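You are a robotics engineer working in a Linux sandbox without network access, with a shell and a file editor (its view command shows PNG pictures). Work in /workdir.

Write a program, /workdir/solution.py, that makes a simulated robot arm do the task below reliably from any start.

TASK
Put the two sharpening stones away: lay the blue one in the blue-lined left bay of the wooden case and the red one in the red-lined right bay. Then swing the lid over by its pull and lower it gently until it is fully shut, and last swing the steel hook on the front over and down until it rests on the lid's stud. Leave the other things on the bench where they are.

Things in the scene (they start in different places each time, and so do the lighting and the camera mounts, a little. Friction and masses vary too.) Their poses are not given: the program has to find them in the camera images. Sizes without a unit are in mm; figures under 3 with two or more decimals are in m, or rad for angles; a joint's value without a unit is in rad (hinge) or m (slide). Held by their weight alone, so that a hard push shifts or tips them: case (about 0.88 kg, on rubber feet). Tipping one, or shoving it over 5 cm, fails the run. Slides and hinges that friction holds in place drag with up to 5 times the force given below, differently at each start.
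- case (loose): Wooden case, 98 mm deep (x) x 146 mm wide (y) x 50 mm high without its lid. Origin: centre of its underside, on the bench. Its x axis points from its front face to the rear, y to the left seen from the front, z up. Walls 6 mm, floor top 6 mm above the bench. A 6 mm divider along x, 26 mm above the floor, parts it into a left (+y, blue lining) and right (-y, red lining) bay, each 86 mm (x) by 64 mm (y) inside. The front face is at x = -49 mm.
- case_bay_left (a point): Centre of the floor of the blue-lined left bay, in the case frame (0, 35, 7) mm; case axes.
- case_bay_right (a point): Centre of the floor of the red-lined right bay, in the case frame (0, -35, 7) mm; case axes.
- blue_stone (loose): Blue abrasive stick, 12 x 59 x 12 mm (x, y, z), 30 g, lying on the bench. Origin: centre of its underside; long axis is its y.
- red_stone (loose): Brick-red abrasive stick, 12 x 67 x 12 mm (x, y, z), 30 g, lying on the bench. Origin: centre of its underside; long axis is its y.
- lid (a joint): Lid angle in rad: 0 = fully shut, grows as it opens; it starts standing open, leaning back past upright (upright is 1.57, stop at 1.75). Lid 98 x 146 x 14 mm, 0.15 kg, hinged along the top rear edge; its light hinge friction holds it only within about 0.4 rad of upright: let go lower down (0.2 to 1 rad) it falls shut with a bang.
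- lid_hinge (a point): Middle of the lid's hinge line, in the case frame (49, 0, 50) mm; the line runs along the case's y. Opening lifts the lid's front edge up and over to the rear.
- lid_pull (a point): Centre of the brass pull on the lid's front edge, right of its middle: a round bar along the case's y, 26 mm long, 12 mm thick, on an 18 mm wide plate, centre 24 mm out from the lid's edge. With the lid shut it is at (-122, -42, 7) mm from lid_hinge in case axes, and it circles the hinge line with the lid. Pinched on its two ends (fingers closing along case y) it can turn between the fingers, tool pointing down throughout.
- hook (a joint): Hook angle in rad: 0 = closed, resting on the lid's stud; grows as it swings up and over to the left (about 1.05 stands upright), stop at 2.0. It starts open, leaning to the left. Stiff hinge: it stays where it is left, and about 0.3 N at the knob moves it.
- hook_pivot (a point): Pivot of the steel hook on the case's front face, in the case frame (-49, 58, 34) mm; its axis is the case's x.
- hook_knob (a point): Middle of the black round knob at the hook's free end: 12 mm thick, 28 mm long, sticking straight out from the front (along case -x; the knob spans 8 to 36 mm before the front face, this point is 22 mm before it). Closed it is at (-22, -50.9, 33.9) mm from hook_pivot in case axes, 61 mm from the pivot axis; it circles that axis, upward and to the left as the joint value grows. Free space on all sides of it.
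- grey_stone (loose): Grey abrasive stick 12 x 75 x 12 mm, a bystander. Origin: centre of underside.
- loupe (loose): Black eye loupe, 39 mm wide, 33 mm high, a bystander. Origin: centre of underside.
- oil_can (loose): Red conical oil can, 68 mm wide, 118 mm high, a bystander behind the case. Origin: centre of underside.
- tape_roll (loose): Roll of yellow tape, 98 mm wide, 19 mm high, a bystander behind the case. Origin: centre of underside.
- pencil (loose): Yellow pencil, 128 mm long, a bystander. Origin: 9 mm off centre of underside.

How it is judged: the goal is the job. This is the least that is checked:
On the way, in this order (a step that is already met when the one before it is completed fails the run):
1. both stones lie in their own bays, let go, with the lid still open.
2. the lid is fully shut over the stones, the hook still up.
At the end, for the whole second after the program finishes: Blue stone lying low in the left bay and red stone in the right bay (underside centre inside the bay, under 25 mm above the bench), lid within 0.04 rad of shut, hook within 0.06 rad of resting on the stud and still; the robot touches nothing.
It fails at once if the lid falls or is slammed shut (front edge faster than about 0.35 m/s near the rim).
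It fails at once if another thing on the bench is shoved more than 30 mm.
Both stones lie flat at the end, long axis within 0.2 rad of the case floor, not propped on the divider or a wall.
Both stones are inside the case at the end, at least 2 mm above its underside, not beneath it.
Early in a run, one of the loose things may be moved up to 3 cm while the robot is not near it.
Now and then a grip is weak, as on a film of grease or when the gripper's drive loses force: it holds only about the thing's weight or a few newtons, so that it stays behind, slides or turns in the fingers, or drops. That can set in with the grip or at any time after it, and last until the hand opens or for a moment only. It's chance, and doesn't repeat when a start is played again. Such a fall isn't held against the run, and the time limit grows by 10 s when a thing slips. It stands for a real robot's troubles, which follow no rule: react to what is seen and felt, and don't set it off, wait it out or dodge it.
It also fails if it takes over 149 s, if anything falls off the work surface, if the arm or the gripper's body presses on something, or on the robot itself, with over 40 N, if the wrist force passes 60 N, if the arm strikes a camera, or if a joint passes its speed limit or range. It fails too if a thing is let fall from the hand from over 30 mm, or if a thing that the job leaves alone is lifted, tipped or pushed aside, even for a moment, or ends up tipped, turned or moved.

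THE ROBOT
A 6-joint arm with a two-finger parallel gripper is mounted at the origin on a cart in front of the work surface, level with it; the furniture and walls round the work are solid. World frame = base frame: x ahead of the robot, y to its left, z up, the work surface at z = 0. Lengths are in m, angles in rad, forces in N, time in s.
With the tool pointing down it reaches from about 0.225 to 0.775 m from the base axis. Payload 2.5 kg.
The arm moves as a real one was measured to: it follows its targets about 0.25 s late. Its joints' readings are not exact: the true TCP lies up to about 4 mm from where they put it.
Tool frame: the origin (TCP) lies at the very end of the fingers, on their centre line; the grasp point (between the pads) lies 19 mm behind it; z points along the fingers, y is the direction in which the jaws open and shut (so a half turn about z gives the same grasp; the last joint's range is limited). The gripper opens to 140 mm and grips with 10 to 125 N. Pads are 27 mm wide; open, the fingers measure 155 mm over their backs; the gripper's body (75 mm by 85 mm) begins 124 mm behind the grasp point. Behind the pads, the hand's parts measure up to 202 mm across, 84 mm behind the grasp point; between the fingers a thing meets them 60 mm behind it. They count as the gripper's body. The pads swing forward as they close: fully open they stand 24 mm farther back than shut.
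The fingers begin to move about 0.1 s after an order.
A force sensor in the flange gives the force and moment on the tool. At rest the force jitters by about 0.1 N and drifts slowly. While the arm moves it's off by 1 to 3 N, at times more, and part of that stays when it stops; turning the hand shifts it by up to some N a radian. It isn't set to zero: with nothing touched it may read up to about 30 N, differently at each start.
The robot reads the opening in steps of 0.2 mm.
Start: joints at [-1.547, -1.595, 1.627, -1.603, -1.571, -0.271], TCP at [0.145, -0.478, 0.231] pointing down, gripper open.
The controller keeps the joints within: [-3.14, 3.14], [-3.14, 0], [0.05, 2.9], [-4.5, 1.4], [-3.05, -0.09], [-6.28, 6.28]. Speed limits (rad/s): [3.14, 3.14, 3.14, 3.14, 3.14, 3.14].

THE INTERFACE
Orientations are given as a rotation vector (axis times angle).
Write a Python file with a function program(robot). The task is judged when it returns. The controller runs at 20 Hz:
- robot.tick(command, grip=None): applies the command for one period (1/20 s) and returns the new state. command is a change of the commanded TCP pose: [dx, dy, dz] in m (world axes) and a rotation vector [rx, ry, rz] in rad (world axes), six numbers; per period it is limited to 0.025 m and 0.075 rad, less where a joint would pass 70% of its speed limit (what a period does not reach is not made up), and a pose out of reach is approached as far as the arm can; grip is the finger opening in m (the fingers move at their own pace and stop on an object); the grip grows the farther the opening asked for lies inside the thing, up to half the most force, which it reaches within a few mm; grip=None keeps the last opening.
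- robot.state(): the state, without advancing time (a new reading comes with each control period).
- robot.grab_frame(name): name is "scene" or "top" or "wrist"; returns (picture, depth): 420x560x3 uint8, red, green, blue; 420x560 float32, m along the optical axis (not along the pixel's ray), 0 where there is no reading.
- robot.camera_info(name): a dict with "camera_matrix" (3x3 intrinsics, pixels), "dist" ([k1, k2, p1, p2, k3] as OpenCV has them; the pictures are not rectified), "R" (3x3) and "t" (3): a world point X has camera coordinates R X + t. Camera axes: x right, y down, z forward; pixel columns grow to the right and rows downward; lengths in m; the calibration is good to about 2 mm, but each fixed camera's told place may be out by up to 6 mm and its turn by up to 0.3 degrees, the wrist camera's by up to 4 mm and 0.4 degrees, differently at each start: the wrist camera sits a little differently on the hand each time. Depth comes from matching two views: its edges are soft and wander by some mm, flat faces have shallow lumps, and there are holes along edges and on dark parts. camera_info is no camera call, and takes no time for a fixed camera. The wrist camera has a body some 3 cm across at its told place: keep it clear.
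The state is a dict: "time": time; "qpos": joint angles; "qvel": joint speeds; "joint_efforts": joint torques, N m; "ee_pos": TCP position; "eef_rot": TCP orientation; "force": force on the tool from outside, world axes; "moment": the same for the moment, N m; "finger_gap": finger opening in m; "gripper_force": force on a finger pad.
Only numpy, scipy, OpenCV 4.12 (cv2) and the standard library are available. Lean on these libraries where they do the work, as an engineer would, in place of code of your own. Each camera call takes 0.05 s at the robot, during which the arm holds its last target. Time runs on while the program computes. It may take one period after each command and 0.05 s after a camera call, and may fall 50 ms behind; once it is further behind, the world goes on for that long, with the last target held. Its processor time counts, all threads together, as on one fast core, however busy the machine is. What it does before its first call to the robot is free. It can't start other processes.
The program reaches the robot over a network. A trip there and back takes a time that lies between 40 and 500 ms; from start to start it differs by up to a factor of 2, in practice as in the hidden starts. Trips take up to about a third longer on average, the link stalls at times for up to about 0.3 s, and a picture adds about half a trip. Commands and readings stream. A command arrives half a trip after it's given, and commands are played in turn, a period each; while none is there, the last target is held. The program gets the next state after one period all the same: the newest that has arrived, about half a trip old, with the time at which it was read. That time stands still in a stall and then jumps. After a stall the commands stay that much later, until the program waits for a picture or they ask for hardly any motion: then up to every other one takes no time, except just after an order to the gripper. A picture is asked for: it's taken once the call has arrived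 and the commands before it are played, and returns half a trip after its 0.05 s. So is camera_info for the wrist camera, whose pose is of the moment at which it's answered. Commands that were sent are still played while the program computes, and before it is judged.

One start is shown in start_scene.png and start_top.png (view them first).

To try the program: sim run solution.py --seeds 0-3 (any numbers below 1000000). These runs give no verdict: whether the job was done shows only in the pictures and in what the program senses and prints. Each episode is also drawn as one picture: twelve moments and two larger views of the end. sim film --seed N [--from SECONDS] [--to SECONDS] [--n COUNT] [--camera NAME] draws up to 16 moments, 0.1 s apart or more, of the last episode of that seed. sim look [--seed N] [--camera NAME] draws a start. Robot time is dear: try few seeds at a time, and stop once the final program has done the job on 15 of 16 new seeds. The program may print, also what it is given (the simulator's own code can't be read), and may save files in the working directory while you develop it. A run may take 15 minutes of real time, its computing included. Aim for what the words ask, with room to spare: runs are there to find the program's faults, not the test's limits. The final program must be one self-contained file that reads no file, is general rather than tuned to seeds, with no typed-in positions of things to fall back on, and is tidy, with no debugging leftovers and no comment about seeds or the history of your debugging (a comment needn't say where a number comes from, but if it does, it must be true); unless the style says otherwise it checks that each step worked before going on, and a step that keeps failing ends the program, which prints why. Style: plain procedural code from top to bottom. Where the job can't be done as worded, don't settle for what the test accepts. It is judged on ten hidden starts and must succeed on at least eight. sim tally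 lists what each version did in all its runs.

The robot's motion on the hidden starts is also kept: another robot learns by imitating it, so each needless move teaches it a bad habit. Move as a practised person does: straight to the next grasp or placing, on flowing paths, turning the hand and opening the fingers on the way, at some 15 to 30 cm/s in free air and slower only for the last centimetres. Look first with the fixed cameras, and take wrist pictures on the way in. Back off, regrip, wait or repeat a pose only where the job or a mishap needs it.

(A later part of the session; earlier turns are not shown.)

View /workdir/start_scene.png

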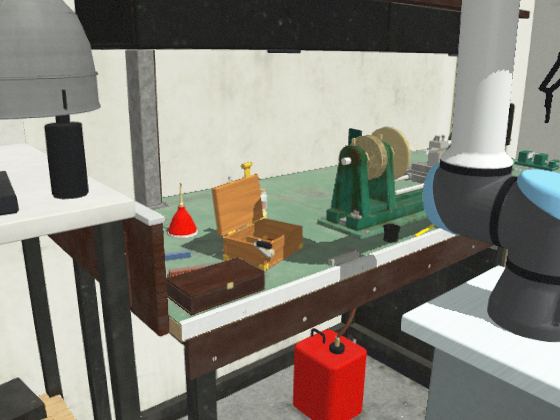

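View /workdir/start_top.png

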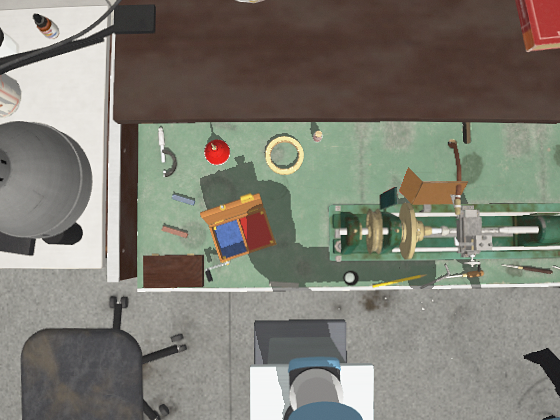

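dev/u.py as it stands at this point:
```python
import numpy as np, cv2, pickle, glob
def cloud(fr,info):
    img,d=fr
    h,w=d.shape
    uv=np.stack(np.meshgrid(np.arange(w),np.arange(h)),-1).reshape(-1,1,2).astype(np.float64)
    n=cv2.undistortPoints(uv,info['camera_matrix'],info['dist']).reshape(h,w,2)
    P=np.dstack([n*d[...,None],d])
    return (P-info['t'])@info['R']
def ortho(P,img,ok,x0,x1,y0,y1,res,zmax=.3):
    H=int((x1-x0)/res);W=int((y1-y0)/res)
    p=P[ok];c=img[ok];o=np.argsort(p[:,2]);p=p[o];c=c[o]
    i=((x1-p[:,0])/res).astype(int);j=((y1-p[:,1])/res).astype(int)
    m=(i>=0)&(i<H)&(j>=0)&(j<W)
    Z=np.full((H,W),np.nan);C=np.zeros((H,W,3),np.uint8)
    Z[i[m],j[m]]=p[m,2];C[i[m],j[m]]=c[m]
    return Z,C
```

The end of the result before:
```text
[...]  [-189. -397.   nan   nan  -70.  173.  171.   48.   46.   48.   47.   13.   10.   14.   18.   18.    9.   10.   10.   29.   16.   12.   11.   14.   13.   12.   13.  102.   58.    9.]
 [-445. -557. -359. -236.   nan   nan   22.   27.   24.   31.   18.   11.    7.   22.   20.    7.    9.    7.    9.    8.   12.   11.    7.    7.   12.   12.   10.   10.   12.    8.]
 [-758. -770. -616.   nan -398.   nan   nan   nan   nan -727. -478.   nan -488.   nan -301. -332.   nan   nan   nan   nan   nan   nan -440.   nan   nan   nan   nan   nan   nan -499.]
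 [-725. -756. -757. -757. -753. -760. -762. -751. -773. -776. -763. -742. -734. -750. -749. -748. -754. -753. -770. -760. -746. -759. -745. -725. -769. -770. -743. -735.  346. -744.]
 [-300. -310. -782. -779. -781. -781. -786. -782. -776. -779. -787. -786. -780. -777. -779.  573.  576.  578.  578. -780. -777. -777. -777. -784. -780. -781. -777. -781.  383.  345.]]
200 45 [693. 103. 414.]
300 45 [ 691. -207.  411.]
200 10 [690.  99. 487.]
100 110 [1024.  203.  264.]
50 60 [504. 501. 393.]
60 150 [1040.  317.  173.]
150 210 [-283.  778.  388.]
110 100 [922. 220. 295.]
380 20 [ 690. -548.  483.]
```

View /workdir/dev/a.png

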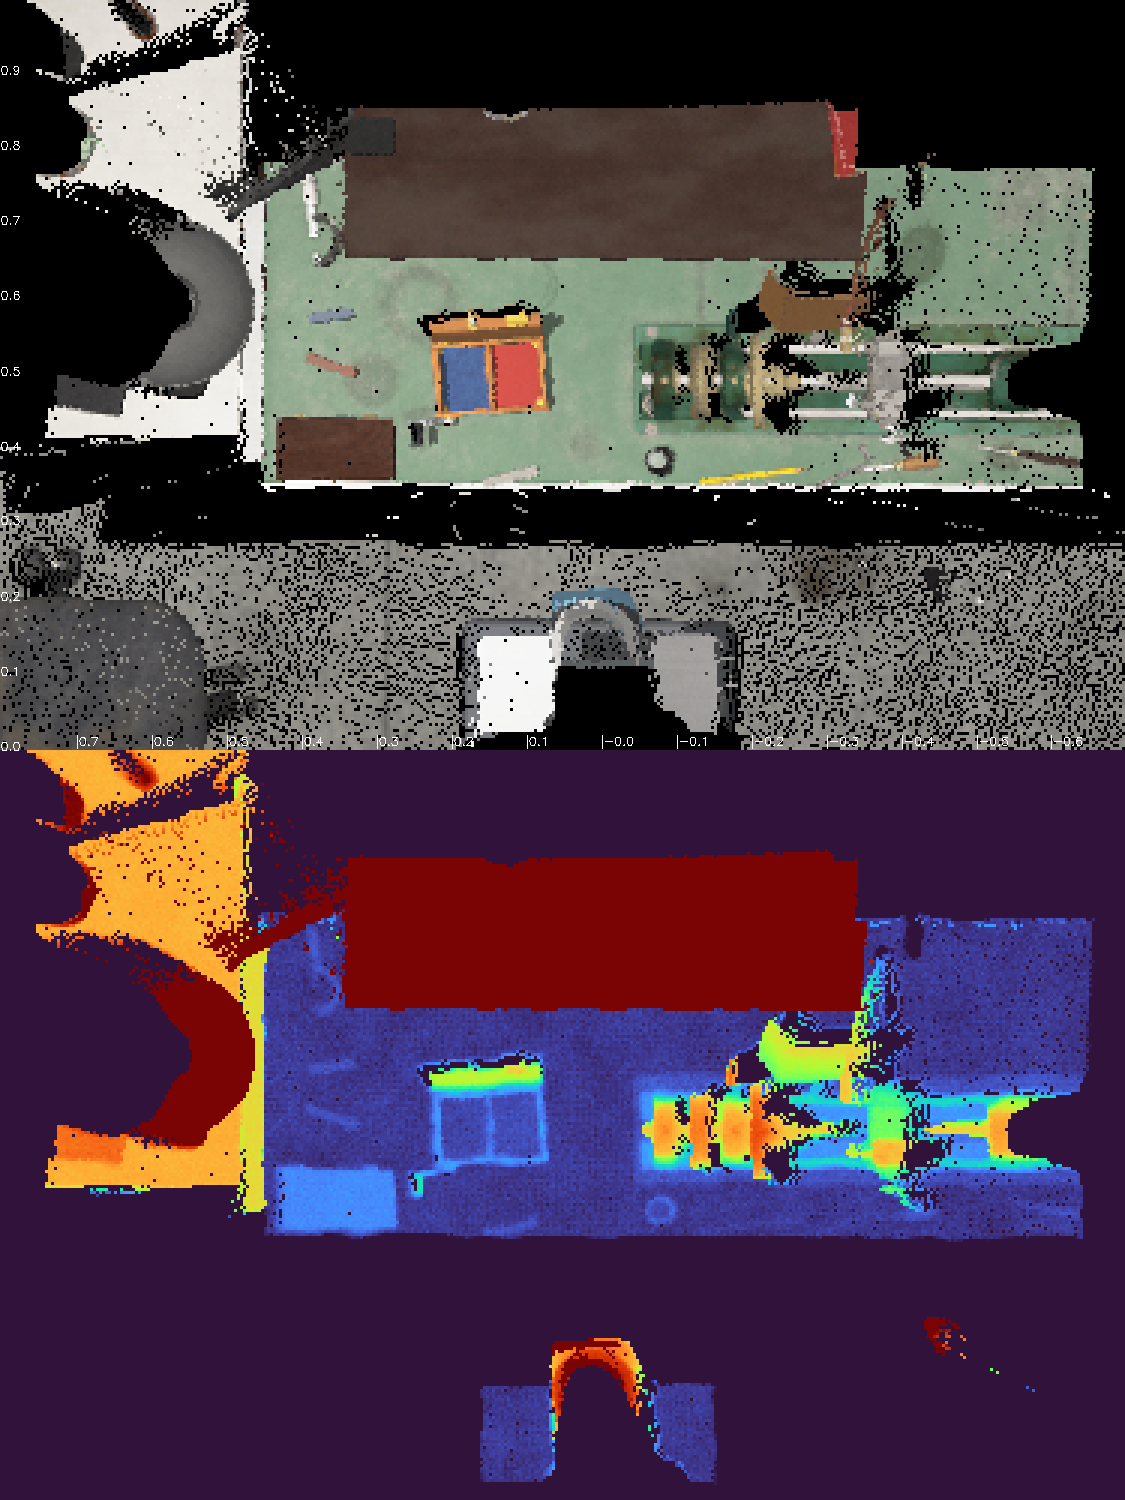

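```bash
cd /workdir; cat > dev/explore.py <<'E'
import numpy as np, pickle, time, os, cv2
from scipy.spatial.transform import Rotation as Ro
def cloud(fr,info):
    img,d=fr
    h,w=d.shape
    uv=np.stack(np.meshgrid(np.arange(w),np.arange(h)),-1).reshape(-1,1,2).astype(np.float64)
    n=cv2.undistortPoints(uv,info['camera_matrix'],info['dist']).reshape(h,w,2)
    P=np.dstack([n*d[...,None],d])
    return (P-info['t'])@info['R']
def down(yaw,tilt=0): return Ro.from_euler('z',yaw)*Ro.from_euler('y',tilt)*Ro.from_euler('x',np.pi)
def program(robot):
    D={'shots':[],'log':[]}
    def shot(n):
        s0=robot.state();f=robot.grab_frame(n);s=robot.state();i=robot.camera_info(n)
        D['shots'].append(dict(n=n,f=f,i=i,s0=s0,s=s,s2=robot.state()));return f,i
    f,i=shot('top');shot('wrist')
    P=cloud(f,i);hsv=cv2.cvtColor(f[0],cv2.COLOR_RGB2HSV).astype(int);H,S,V=hsv.transpose(2,0,1)
    roi=(f[1]>0)&(P[...,0]>.36)&(P[...,0]<.65)&(P[...,1]>0)&(P[...,1]<.44)&(P[...,2]<.04)&(P[...,2]>-.02)
    def blobs(m):
        n,l,st,_=cv2.connectedComponentsWithStats((m&roi).astype(np.uint8))
        return [P[l==k].mean(0) for k in np.argsort(-st[1:,4])+1]
    b=blobs((H>100)&(H<125)&(S>40));r=blobs(((H<7)|(H>170))&(S>90)&(V>110))
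    c=(b[0]+r[0])/2;d=b[0]-r[0];yaw=np.arctan2(d[1],d[0])-np.pi/2;c[2]=0
    print(c,yaw,b[1])
    s=robot.state();cur=[s['ee_pos'].copy(),Ro.from_rotvec(s['eef_rot'])]
    def go(p,R,g=None,v=.2):
        p0,R0=cur;rv=(R*R0.inv()).as_rotvec();n=int(max(np.linalg.norm(p-p0)/v,np.linalg.norm(rv)/.8,.6)*20)+1
        for k in range(1,n+13):
            u=min(k/n,1);u=u*u*(3-2*u);q=p0+(p-p0)*u;Q=Ro.from_rotvec(rv*u)*R0
            s=robot.tick(np.r_[q-cur[0],(Q*cur[1].inv()).as_rotvec()],g);cur[:]=q,Q
            D['log'].append((q,Q.as_rotvec(),g,s))
    C=lambda x,y,z:c+Ro.from_euler('z',yaw).apply([x,y,z])
    go(np.r_[b[1][0]-.03,b[1][1]-.03,.16],down(-np.pi/2),.04)
    go(np.r_[b[1][:2],.07],down(-np.pi/2),.04);shot('wrist');shot('top')
    go(C(-.02,.15,.12),down(-np.pi*.75),.012)
    go(C(-.015,.035,.11),down(yaw-np.pi),.012);shot('wrist')
    go(C(-.015,-.035,.11),down(yaw-np.pi),.012);shot('wrist')
    go(C(.02,-.042,.2),down(yaw-np.pi,.15),.06);shot('wrist');shot('scene')
    go(C(-.071,.09,.12),down(yaw-np.pi),.04);shot('wrist')
    pickle.dump(D,open(f'data/ex_{int(time.time())}.pkl','wb'))
E
sim run dev/explore.py --seeds 0-1; ls data
cat > dev/sheet.py <<'E'
import sys,pickle,cv2,numpy as np
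D=pickle.load(open(sys.argv[1],'rb'))
ims=[s['f'][0][...,::-1] for s in D['shots']]
while len(ims)%3: ims.append(ims[0]*0)
cv2.imwrite(sys.argv[2],np.vstack([np.hstack(ims[i:i+3]) for i in range(0,len(ims),3)]))
E
python3 dev/sheet.py $(ls data/ex*|head -1) dev/a.png;python3 dev/sheet.py $(ls data/ex*|tail -1) dev/b.png
```

View /workdir/dev/a.png

View /workdir/dev/b.png

```text
seed 0: ran (24.43 s, 0.23 s of it while the program computed)
  peaks (forces smoothed over 0.04 s; joint_speed as a share of its limit): {'wrist_N': 1.12, 'joint_speed': 0.34}
  printed:
    [0.49844107 0.14670891 0.        ] 0.06578677871005145 [0.57939611 0.34007546 0.01091143]
seed 1: ran (22.21 s, 0.05 s of it while the program computed)
  peaks (forces smoothed over 0.04 s; joint_speed as a share of its limit): {'wrist_N': 1.0, 'joint_speed': 0.4}
  printed:
    [0.48664301 0.19588751 0.        ] 0.35063855301857094 [0.5669824  0.31188648 0.00277473]
seed 0 drawn, picture: /workdir/pics/film_3_0.png
seed 1 drawn, picture: /workdir/pics/film_3_1.png
2 run
cap0_5398.pkl
ex_1799216595.pkl
ex_1799216600.pkl
```

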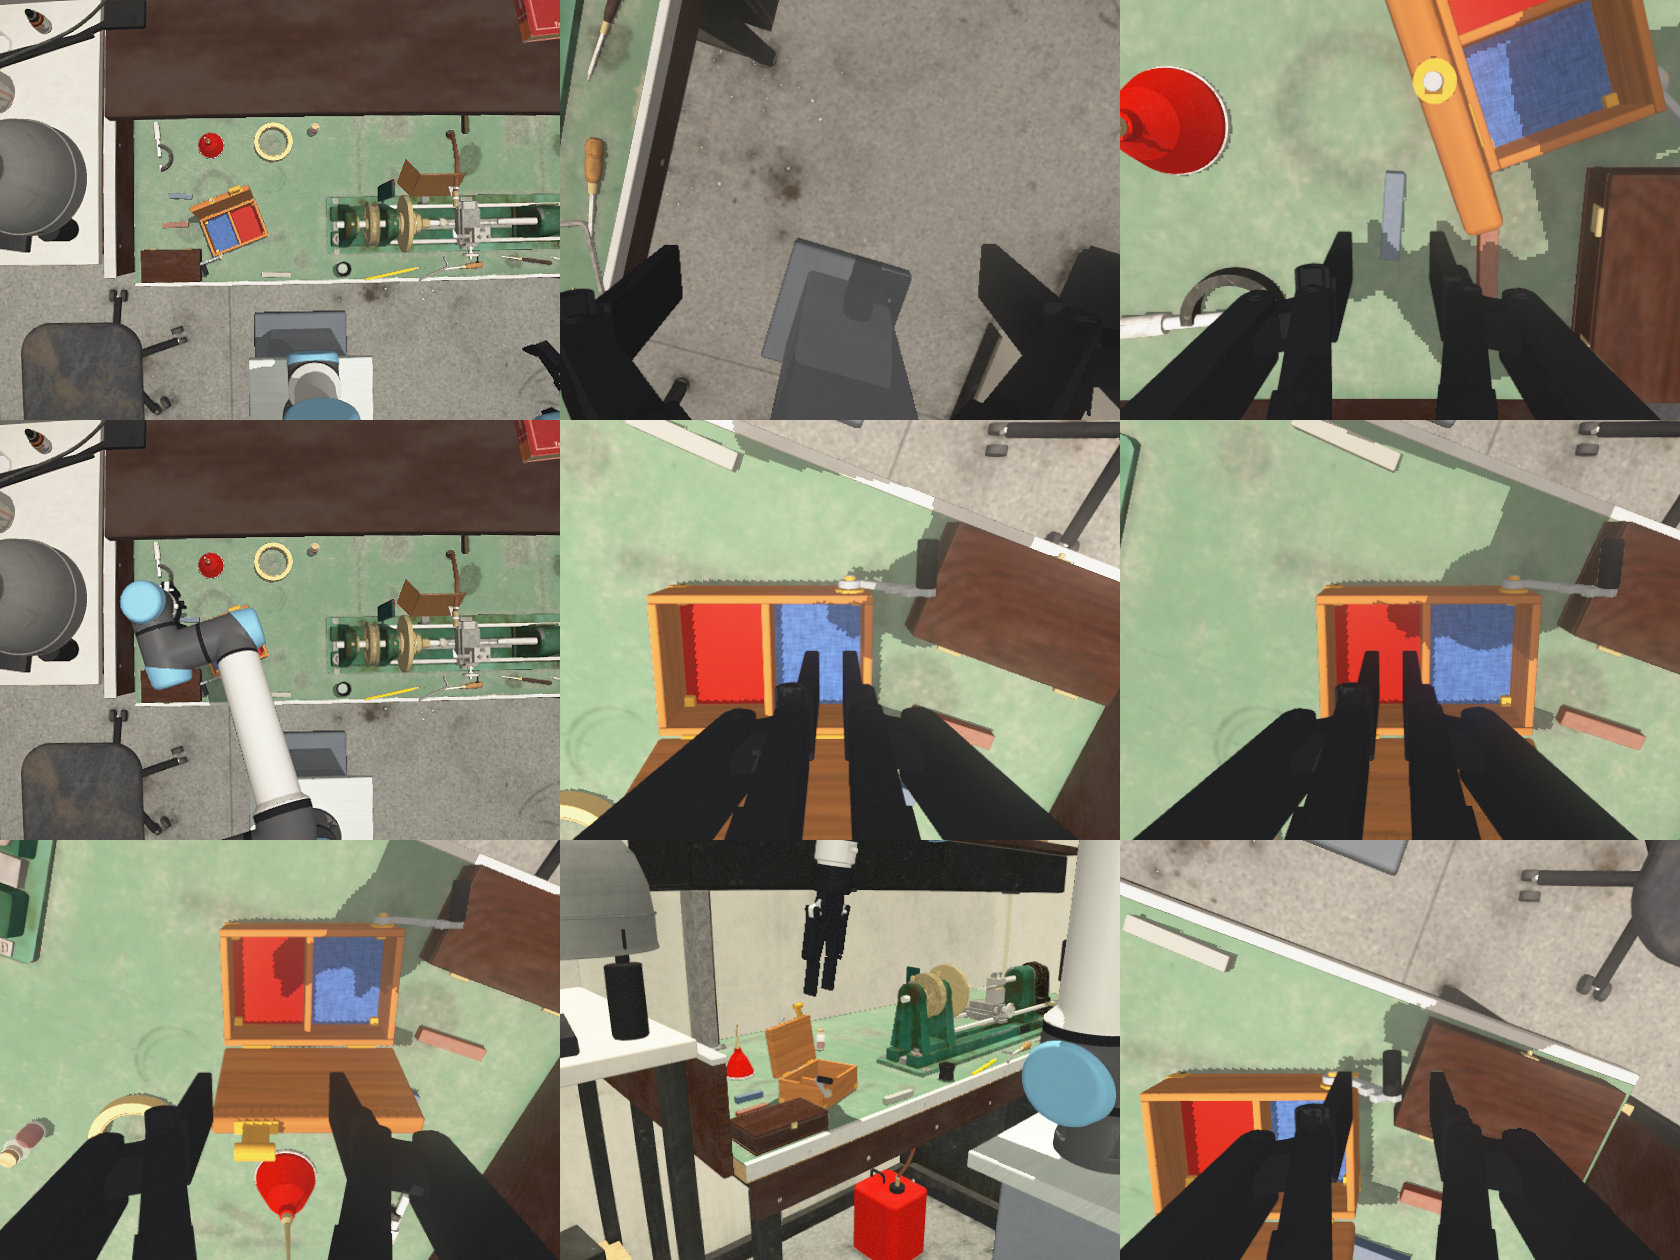

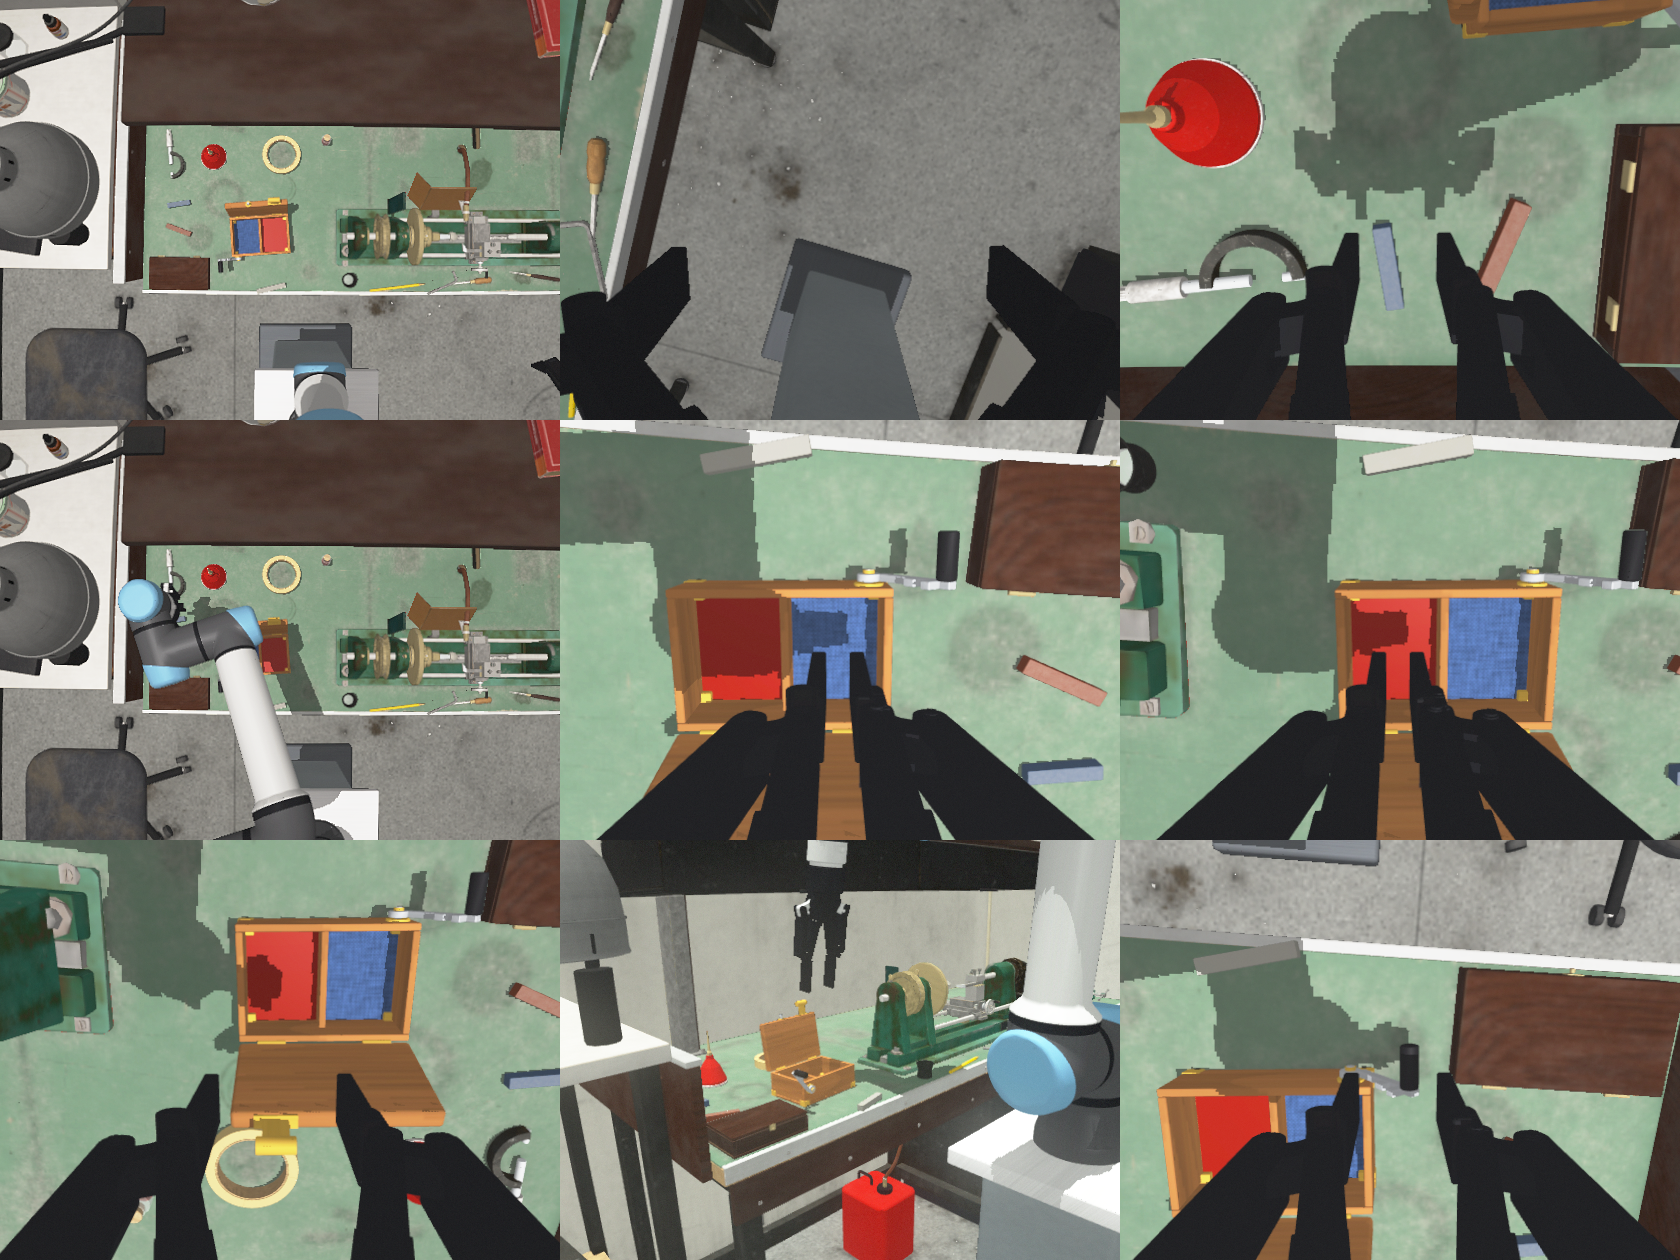

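```bash
cd /workdir; cat > dev/an.py <<'E'
import sys;sys.path.insert(0,'dev')
from u import *
from scipy.spatial.transform import Rotation as Ro
np.set_printoptions(linewidth=250,precision=2,suppress=True)
for f in sorted(glob.glob('data/ex*')):
  D=pickle.load(open(f,'rb'))
  for s in D['shots']:
    if s['n']=='scene':continue
    i=s['i'];R=Ro.from_rotvec(s['s2']['eef_rot']).as_matrix()
    P=cloud(s['f'],i);hsv=cv2.cvtColor(s['f'][0],cv2.COLOR_RGB2HSV)
    m=(s['f'][1]>0)&(hsv[...,0]>45)&(hsv[...,0]<85)&(hsv[...,1]>30)&(abs(P[...,2])<.015)&(P[...,1]>0)
    if m.sum()>100:
      p=P[m];c=p.mean(0);A=np.c_[p[:,:2]-c[:2],np.ones(len(p))];k=np.linalg.lstsq(A,p[:,2],rcond=None)[0]; sd=(A@k-p[:,2]).std()
    else:k=np.zeros(3);sd=0
    print(s['n'],'t %.2f %.2f %.2f'%(s['s0']['time'],s['s']['time'],s['s2']['time']),1000*R.T@(-i['R'].T@i['t']-s['s2']['ee_pos']),1000*Ro.from_matrix(R.T@i['R'].T).as_rotvec(),'plane',k*1000,'%.2f'%(sd*1000),s['s']['finger_gap'])
  print(i)
  for q,Q,g,s in D['log'][::6][:45]:
    print('%.2f'%s['time'],q*1000,(s['ee_pos']-q)*1000,1000*(Ro.from_rotvec(s['eef_rot'])*Ro.from_rotvec(Q).inv()).as_rotvec(),s['force'],g,s['finger_gap'])
E
python3 dev/an.py; rm pics/look*; for s in $(seq 6 29); do sim look --seed $s --camera top; done >/dev/null; python3 -c "
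import cv2,numpy as np,glob
ims=[cv2.imread(f) for f in sorted(glob.glob('pics/look*'),key=lambda f:int(f[10:-4]))]
c=[cv2.resize(i[135:305,120:320],None,fx=1.6,fy=1.6,interpolation=cv2.INTER_CUBIC) for i in ims]
cv2.imwrite('dev/a.png',np.vstack([np.hstack(c[i:i+6]) for i in range(0,24,6)]))"
```

View /workdir/dev/a.png

View /workdir/pics/film_3_1.png

```text
top t 0.00 0.41 0.41 [ -438.73  -464.96 -1147.44] [ 35.26  11.48 313.98] plane [-1.87  4.03 -1.65] 3.42 0.140045
wrist t 0.41 0.97 1.38 [  74.3     0.15 -224.19] [-174.37 -175.4  1563.79] plane [0. 0. 0.] 0.00 0.140045
wrist t 7.57 8.18 8.54 [  74.32    0.15 -224.2 ] [-174.37 -175.45 1563.81] plane [ 1.67  0.67 -1.28] 1.17 0.03996
top t 8.54 9.17 9.17 [  235.43   104.29 -1308.62] [36.42  6.15 19.2 ] plane [-2.16  6.58 -1.87] 3.59 0.03996
wrist t 11.99 12.60 13.00 [  74.3     0.14 -224.18] [-174.39 -175.44 1563.81] plane [ 1.87 -3.12 -0.56] 1.00 0.012025
wrist t 14.29 14.92 15.28 [  74.3     0.16 -224.18] [-174.4  -175.42 1563.79] plane [ 1.54 -3.02 -0.65] 0.94 0.012025
wrist t 16.42 17.10 17.46 [  74.31    0.15 -224.18] [-174.4  -175.44 1563.8 ] plane [ 2.47 -2.11  0.08] 1.07 0.05994
wrist t 19.67 20.31 20.68 [  74.31    0.16 -224.17] [-174.39 -175.39 1563.78] plane [ 2.23 -2.24 -0.44] 1.12 0.03996
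{'camera_matrix': array([[447.06,   0.  , 276.03],
       [  0.  , 447.06, 208.08],
       [  0.  ,   0.  ,   1.  ]]), 'dist': array([0.03, 0.  , 0.  , 0.  , 0.  ]), 'R': array([[-0.34,  0.94, -0.  ],
       [ 0.92,  0.34,  0.22],
       [ 0.21,  0.08, -0.98]]), 't': array([-0.11, -0.45,  0.25])}
1.47 [ 145.44 -478.13  231.16] [-0.16 -0.32  0.03] [-0.01 -0.02  0.09] [  1.82 -11.18  -5.  ] 0.04 0.140045
1.67 [ 152.64 -464.14  229.85] [ -7.36 -14.3    1.36] [-0.06 -0.    5.55] [  1.82 -11.35  -5.  ] 0.04 0.140045
2.08 [ 169.42 -431.57  226.8 ] [-23.69 -45.96   4.3 ] [-0.02  0.   17.73] [  1.79 -11.7   -5.57] 0.04 0.10507999999999999
2.38 [ 194.19 -383.5   222.3 ] [-41.99 -81.61   7.64] [ 0.06 -0.01 31.45] [  1.63 -11.27  -4.83] 0.04 0.040145
2.64 [ 225.34 -323.04  216.64] [ -59.62 -116.26   11.03] [ 0.02  0.03 44.9 ] [  1.85 -11.59  -4.66] 0.04 0.03996
2.98 [ 261.27 -253.28  210.11] [ -69.37 -136.1    13.05] [-0.    0.01 52.6 ] [  0.71 -11.72  -5.34] 0.04 0.03996
3.25 [ 300.4  -177.33  202.99] [ -80.55 -158.82   15.25] [-0.03  0.03 61.31] [  2.05 -11.23  -5.81] 0.04 0.03996
3.58 [341.13 -98.27 195.59] [ -82.7  -164.45   15.66] [-0.09  0.01 63.42] [  1.2  -11.75  -5.5 ] 0.04 0.03996
3.83 [381.86 -19.22 188.19] [ -89.94 -179.56   16.9 ] [-0.16 -0.08 69.2 ] [  0.85 -11.84  -5.34] 0.04 0.03996
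4.17 [420.99  56.73 181.08] [ -84.22 -169.18   15.81] [-0.11 -0.13 65.05] [  0.61 -11.81  -5.07] 0.04 0.03996
4.46 [456.92 126.49 174.55] [ -82.56 -165.53   15.64] [-0.11 -0.16 63.63] [  0.66 -12.04  -4.6 ] 0.04 0.03996
4.67 [488.07 186.95 168.89] [ -86.77 -173.69   16.59] [-0.06 -0.1  66.67] [  1.28 -12.39  -5.67] 0.04 0.03996
5.08 [512.84 235.02 164.39] [ -61.65 -123.84   12.2 ] [-0.    0.06 47.51] [ -0.08 -11.92  -5.19] 0.04 0.03996
5.38 [529.62 267.59 161.34] [-46.77 -93.79   9.39] [-0.02  0.02 36.08] [  0.14 -12.35  -6.02] 0.04 0.03996
5.67 [536.82 281.58 160.03] [-28.41 -56.95   5.74] [-0.04  0.12 21.98] [  0.57 -11.56  -5.12] 0.04 0.03996
5.96 [536.98 281.89 160.  ] [-11.39 -23.01   2.36] [-0.04  0.07  8.91] [ -0.34 -12.2   -5.5 ] 0.04 0.03996
6.22 [536.98 281.89 160.  ] [-2.62 -5.34  0.62] [ 0.01 -0.06  2.22] [  0.1  -11.53  -4.95] 0.04 0.03996
6.58 [546.88 291.79 130.3 ] [-10.09 -10.27  29.72] [-0.03  0.04  0.15] [  0.09 -12.05  -4.98] 0.04 0.03996
6.85 [565.07 309.97  75.74] [-27.71 -27.79  83.42] [ 0.05 -0.28  0.01] [ -0.04 -12.01  -4.77] 0.04 0.03996
7.14 [566.98 311.89  70.  ] [-19.93 -20.37  61.73] [ 0.17 -0.67 -0.04] [ -0.22 -11.7   -4.3 ] 0.04 0.03996
7.45 [566.98 311.89  70.  ] [-4.42 -4.63 13.73] [-0.25  0.79  0.03] [  0.47 -11.73  -5.14] 0.04 0.03996
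9.34 [551.32 313.76  75.2 ] [15.67 -1.87 -5.19] [-0.04 -0.   81.68] [  0.13 -12.41  -4.5 ] 0.012 0.03996
9.62 [491.66 320.89  95.  ] [ 75.28  -9.01 -24.97] [ -0.06  -0.01 392.41] [  0.43 -12.46  -4.27] 0.012 0.03996
9.94 [432.   328.02 114.8 ] [119.28 -14.27 -39.62] [ -0.07   0.34 620.67] [  0.56 -12.48  -5.93] 0.012 0.012025
10.23 [416.34 329.89 120.  ] [ 84.42  -9.58 -27.43] [ -0.04   0.21 439.11] [ -1.44 -12.67  -3.78] 0.012 0.012025
10.53 [416.34 329.89 120.  ] [30.69 -3.16 -9.58] [  0.04  -0.17 160.16] [ -3.95 -12.48  -5.77] 0.012 0.012025
10.85 [419.15 323.12 119.36] [ 1.29  6.46 -0.47] [ 0.11 -0.24 49.55] [ -4.99 -11.33  -4.92] 0.012 0.012025
11.15 [445.95 258.68 113.3 ] [-29.24  71.2    6.61] [  0.01   0.01 293.42] [ -4.38 -11.9   -5.68] 0.012 0.012025
11.43 [460.53 223.61 110.  ] [-40.82  98.3    9.2 ] [  0.07   0.11 401.85] [ -5.45 -10.74  -5.73] 0.012 0.012025
11.77 [460.53 223.61 110.  ] [-15.24  38.99   3.68] [ -0.06   0.02 158.77] [ -6.1  -11.02  -4.7 ] 0.012 0.012025
13.05 [460.94 222.5  110.  ] [-0.41  1.11  0.  ] [-0.01  0.05 -0.01] [-7.58 -9.8  -4.45] 0.012 0.012025
13.38 [473.94 186.95 110.  ] [-13.41  36.65   0.02] [-0.01  0.02 -0.01] [-7.44 -9.58 -4.49] 0.012 0.012025
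13.69 [484.58 157.86 110.  ] [-22.63  61.93   0.04] [0.07 0.01 0.28] [-7.28 -9.15 -5.39] 0.012 0.012025
13.99 [484.58 157.86 110.  ] [-11.3   31.76   0.02] [0.01 0.02 0.03] [ -6.36 -10.29  -5.04] 0.012 0.012025
14.29 [484.58 157.86 110.  ] [-1.86  5.48 -0.  ] [-0.08  0.05 -0.31] [-7.38 -9.85 -4.77] 0.012 0.012025
15.53 [500.18 160.28 149.82] [-15.62  -2.42 -39.82] [-22.81  62.39  -0.02] [-7.17 -9.67 -5.3 ] 0.06 0.012025
15.86 [519.26 163.22 198.48] [-34.48  -5.32 -87.89] [-50.31 137.73   0.02] [-7.83 -9.76 -5.72] 0.06 0.02405
16.18 [519.85 163.31 200.  ] [-22.68  -3.49 -58.96] [-33.38  92.24  -0.12] [-8.29 -9.61 -5.79] 0.06 0.05994
16.37 [519.85 163.31 200.  ] [ -9.73  -1.53 -26.48] [-14.86  41.05  -0.24] [ -7.82 -10.62  -5.57] 0.06 0.05994
18.40 [495.18 180.8  184.91] [ 24.66 -17.48  15.1 ] [  9.68 -26.54   0.04] [ -7.74 -10.35  -6.46] 0.04 0.05994
18.71 [433.01 224.87 146.89] [ 85.38 -60.51  52.21] [ 33.55 -91.92  -0.12] [ -7.17 -11.53  -5.98] 0.04 0.04033
18.98 [390.21 255.2  120.71] [109.95 -77.69  67.17] [  43.4  -118.24   -0.16] [ -7.15 -10.75  -5.26] 0.04 0.03996
19.29 [389.05 256.02 120.  ] [ 63.75 -43.76  38.48] [ 26.22 -67.44  -0.3 ] [ -6.75 -10.32  -6.21] 0.04 0.03996
19.62 [389.05 256.02 120.  ] [12.54 -7.98  7.37] [  5.79 -12.62   0.35] [-7.96 -9.82 -5.29] 0.04 0.03996
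top t 0.00 0.57 0.57 [ -448.94  -468.27 -1151.91] [ 60.3   10.39 291.94] plane [-1.83  1.44  2.32] 3.36 0.140045
wrist t 0.57 1.32 1.75 [  74.31    0.16 -224.17] [-174.39 -175.44 1563.8 ] plane [0. 0. 0.] 0.00 0.140045
wrist t 8.08 8.82 9.36 [  74.31    0.15 -224.18] [-174.42 -175.41 1563.79] plane [ 6.22  0.51 -1.3 ] 1.05 0.03996
top t 9.36 10.03 10.03 [  252.91   116.52 -1313.12] [61.    1.41 -2.72] plane [-2.21  2.05  2.34] 3.44 0.03996
wrist t 13.05 13.88 14.37 [  74.31    0.15 -224.19] [-174.43 -175.42 1563.78] plane [ 1.23 -7.53 -0.71] 1.11 0.012025
wrist t 15.54 16.29 16.79 [  74.31    0.15 -224.17] [-174.36 -175.41 1563.79] plane [ 1.23 -7.82 -1.03] 1.06 0.012025
wrist t 18.07 18.84 19.35 [  74.31    0.15 -224.16] [-174.36 -175.37 1563.81] plane [ 1.09 -7.04 -0.54] 1.30 0.05994
wrist t 21.49 22.33 22.77 [  74.31    0.15 -224.18] [-174.41 -175.48 1563.81] plane [ 0.41 -6.87 -0.27] 1.31 0.03996
{'camera_matrix': array([[447.06,   0.  , 276.03],
       [  0.  , 447.06, 208.08],
       [  0.  ,   0.  ,   1.  ]]), 'dist': array([0.03, 0.  , 0.  , 0.  , 0.  ]), 'R': array([[-0.07,  1.  , -0.  ],
       [ 0.97,  0.06,  0.22],
       [ 0.22,  0.01, -0.98]]), 't': array([-0.2 , -0.43,  0.26])}
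1.82 [ 145.43 -478.14  231.17] [-0.15 -0.29  0.03] [ 0.01 -0.01  0.11] [  6.34  11.72 -19.83] 0.04 0.140045
2.08 [ 152.38 -464.57  229.94] [ -7.11 -13.88   1.26] [-0.02  0.01  5.21] [  6.45  11.82 -19.89] 0.04 0.140045
2.45 [ 168.63 -432.88  227.08] [-23.13 -45.13   4.06] [ 0.02  0.01 16.86] [  6.04  11.91 -20.27] 0.04 0.11562499999999999
2.73 [ 192.67 -385.97  222.85] [-43.1  -84.12   7.58] [ 0.06  0.03 31.32] [  5.83  11.5  -20.74] 0.04 0.046805
3.04 [ 223.02 -326.74  217.5 ] [ -59.51 -116.55   10.62] [ 0.09  0.03 43.41] [  5.94  11.76 -19.29] 0.04 0.03996
3.29 [ 258.21 -258.09  211.3 ] [ -77.03 -151.33   13.91] [ 0.09  0.02 56.42] [  6.06  11.29 -20.18] 0.04 0.03996
3.59 [ 296.74 -182.91  204.51] [ -87.84 -173.44   16.02] [ 0.03  0.02 64.62] [  6.14  11.87 -20.09] 0.04 0.03996
3.93 [ 337.12 -104.11  197.4 ] [ -89.85 -178.81   16.45] [-0.04  0.01 66.56] [  5.9   11.84 -20.64] 0.04 0.03996
4.27 [377.88 -24.58 190.22] [ -97.64 -193.74   17.57] [-0.13 -0.04 71.95] [  6.71  10.58 -19.8 ] 0.04 0.03996
4.53 [417.52  52.77 183.23] [-103.64 -207.25   18.72] [-0.18 -0.13 76.94] [  7.42  12.13 -20.56] 0.04 0.03996
4.83 [454.57 125.05 176.71] [-100.38 -201.61   18.21] [-0.08 -0.11 74.83] [  7.42  11.16 -20.24] 0.04 0.03996
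5.12 [487.52 189.35 170.9 ] [ -94.38 -189.8    17.42] [-0.03 -0.1  70.38] [  6.44  11.04 -20.58] 0.04 0.03996
5.46 [514.91 242.79 166.08] [ -79.44 -159.77   14.98] [ 0.03  0.04 59.28] [  7.35  10.99 -19.79] 0.04 0.03996
5.72 [535.24 282.45 162.49] [ -69.13 -138.74   13.21] [ 0.01 -0.   51.48] [  8.87  10.45 -18.9 ] 0.04 0.03996
6.03 [547.02 305.44 160.42] [-49.35 -99.04   9.56] [ 0.    0.06 36.8 ] [  8.8   11.1  -19.73] 0.04 0.03996
6.26 [549.4  310.08 160.  ] [-32.57 -65.47   6.38] [ 0.02  0.06 24.38] [  7.94  10.6  -19.86] 0.04 0.03996
6.58 [549.4  310.08 160.  ] [-12.17 -24.63   2.43] [0.02 0.09 9.26] [  8.38  10.93 -19.89] 0.04 0.03996
6.85 [551.31 311.99 154.26] [-4.92 -8.04  6.4 ] [ 0.05 -0.04  2.43] [  9.26  11.1  -19.6 ] 0.04 0.03996
7.27 [569.5  330.18  99.7 ] [-20.22 -20.36  60.33] [ 0.02 -0.01  0.14] [  8.46  11.09 -20.03] 0.04 0.03996
7.57 [579.4  340.08  70.  ] [-27.82 -27.99  84.41] [ 0.22 -0.75 -0.02] [  8.57  10.82 -18.99] 0.04 0.03996
7.81 [579.4  340.08  70.  ] [-16.99 -17.35  52.47] [ 0.05 -0.13 -0.  ] [  9.2   11.08 -20.08] 0.04 0.03996
10.08 [578.59 339.75  70.36] [ 0.81  0.31 -0.36] [-0.03 -0.    5.69] [  8.7   11.03 -19.61] 0.012 0.03996
10.38 [548.19 327.4   84.09] [ 31.22  12.67 -14.09] [ -0.    -0.   221.29] [  8.76  10.87 -19.4 ] 0.012 0.03996
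10.62 [499.83 307.75 105.91] [ 79.55  32.32 -35.92] [ -0.02   0.03 564.12] [  8.57  10.89 -19.45] 0.012 0.03996
10.99 [469.43 295.4  119.64] [ 96.13  39.02 -43.38] [  0.01   0.27 680.56] [ 10.36  10.95 -20.56] 0.012 0.012025
11.28 [468.62 295.07 120.  ] [ 58.37  23.64 -25.68] [ -0.02   0.15 412.27] [ 11.72   8.89 -19.93] 0.012 0.012025
11.59 [468.62 295.07 120.  ] [16.35  6.62 -6.65] [  0.04  -0.22 115.41] [ 12.58   6.62 -19.22] 0.012 0.012025
11.80 [470.99 273.49 118.11] [ 1.45 23.14  0.52] [  0.07  -0.27 162.9 ] [ 13.88   5.75 -19.81] 0.012 0.012025
12.19 [476.96 219.1  113.36] [-8.14 75.91  6.59] [  0.01  -0.08 478.12] [ 14.     5.56 -20.27] 0.012 0.012025
12.47 [481.06 181.67 110.09] [-10.66  98.56   8.62] [  0.07  -0.03 619.37] [ 13.49   5.61 -19.11] 0.012 0.012025
12.74 [481.17 180.65 110.  ] [-6.18 60.78  5.37] [ -0.     0.02 382.78] [ 14.02   2.13 -19.29] 0.012 0.012025
13.00 [481.17 180.65 110.  ] [-2.2  24.04  2.17] [ -0.03  -0.02 152.13] [ 14.14  -0.57 -19.55] 0.012 0.012025
14.59 [482.69 157.6  110.  ] [-1.51 23.06  0.01] [ 0.03 -0.01  0.01] [ 13.15  -1.03 -20.03] 0.012 0.012025
14.88 [485.48 115.25 110.  ] [-4.32 65.4  -0.  ] [-0.01  0.03  0.03] [ 12.99  -1.24 -19.95] 0.012 0.012025
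15.22 [485.77 110.8  110.  ] [-3.89 60.04  0.01] [ 0.04 -0.    0.16] [ 13.32  -0.82 -20.11] 0.012 0.012025
15.44 [485.77 110.8  110.  ] [-2.12 36.02  0.01] [0.01 0.02 0.22] [ 13.22  -1.19 -19.6 ] 0.012 0.012025
17.02 [493.76 109.74 130.32] [ -7.99   1.06 -20.32] [-2.22 33.79  0.  ] [ 13.23  -0.91 -19.89] 0.06 0.012025
17.33 [516.38 106.75 187.83] [-30.59   4.05 -77.8 ] [ -8.52 129.4    0.04] [ 13.09  -1.04 -20.06] 0.06 0.012025
17.63 [521.16 106.11 200.  ] [-29.77   3.95 -75.96] [ -8.22 126.39   0.01] [ 13.21  -0.88 -21.29] 0.06 0.05994
17.91 [521.16 106.11 200.  ] [-13.28   1.84 -35.41] [-3.65 58.45 -0.06] [ 13.3   -1.21 -19.24] 0.06 0.05994
20.19 [513.79 115.43 194.07] [ 7.38 -9.31  5.94] [  0.73 -11.11   0.02] [ 13.45  -1.7  -18.73] 0.04 0.05994
20.52 [471.42 168.98 160.  ] [ 49.73 -62.85  40.01] [  4.91 -74.85   0.06] [ 13.42  -1.63 -18.67] 0.04 0.05994
20.82 [429.05 222.53 125.93] [  85.81 -108.27   68.91] [   8.56 -128.99   -0.36] [ 13.57  -2.82 -18.13] 0.04 0.03996
21.12 [421.68 231.85 120.  ] [ 63.27 -78.48  50.23] [  7.39 -94.1   -0.34] [ 14.32  -1.83 -18.85] 0.04 0.03996
21.35 [421.68 231.85 120.  ] [ 31.04 -37.3   24.07] [  4.67 -45.09   0.03] [ 13.42  -1.98 -18.96] 0.04 0.03996
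```

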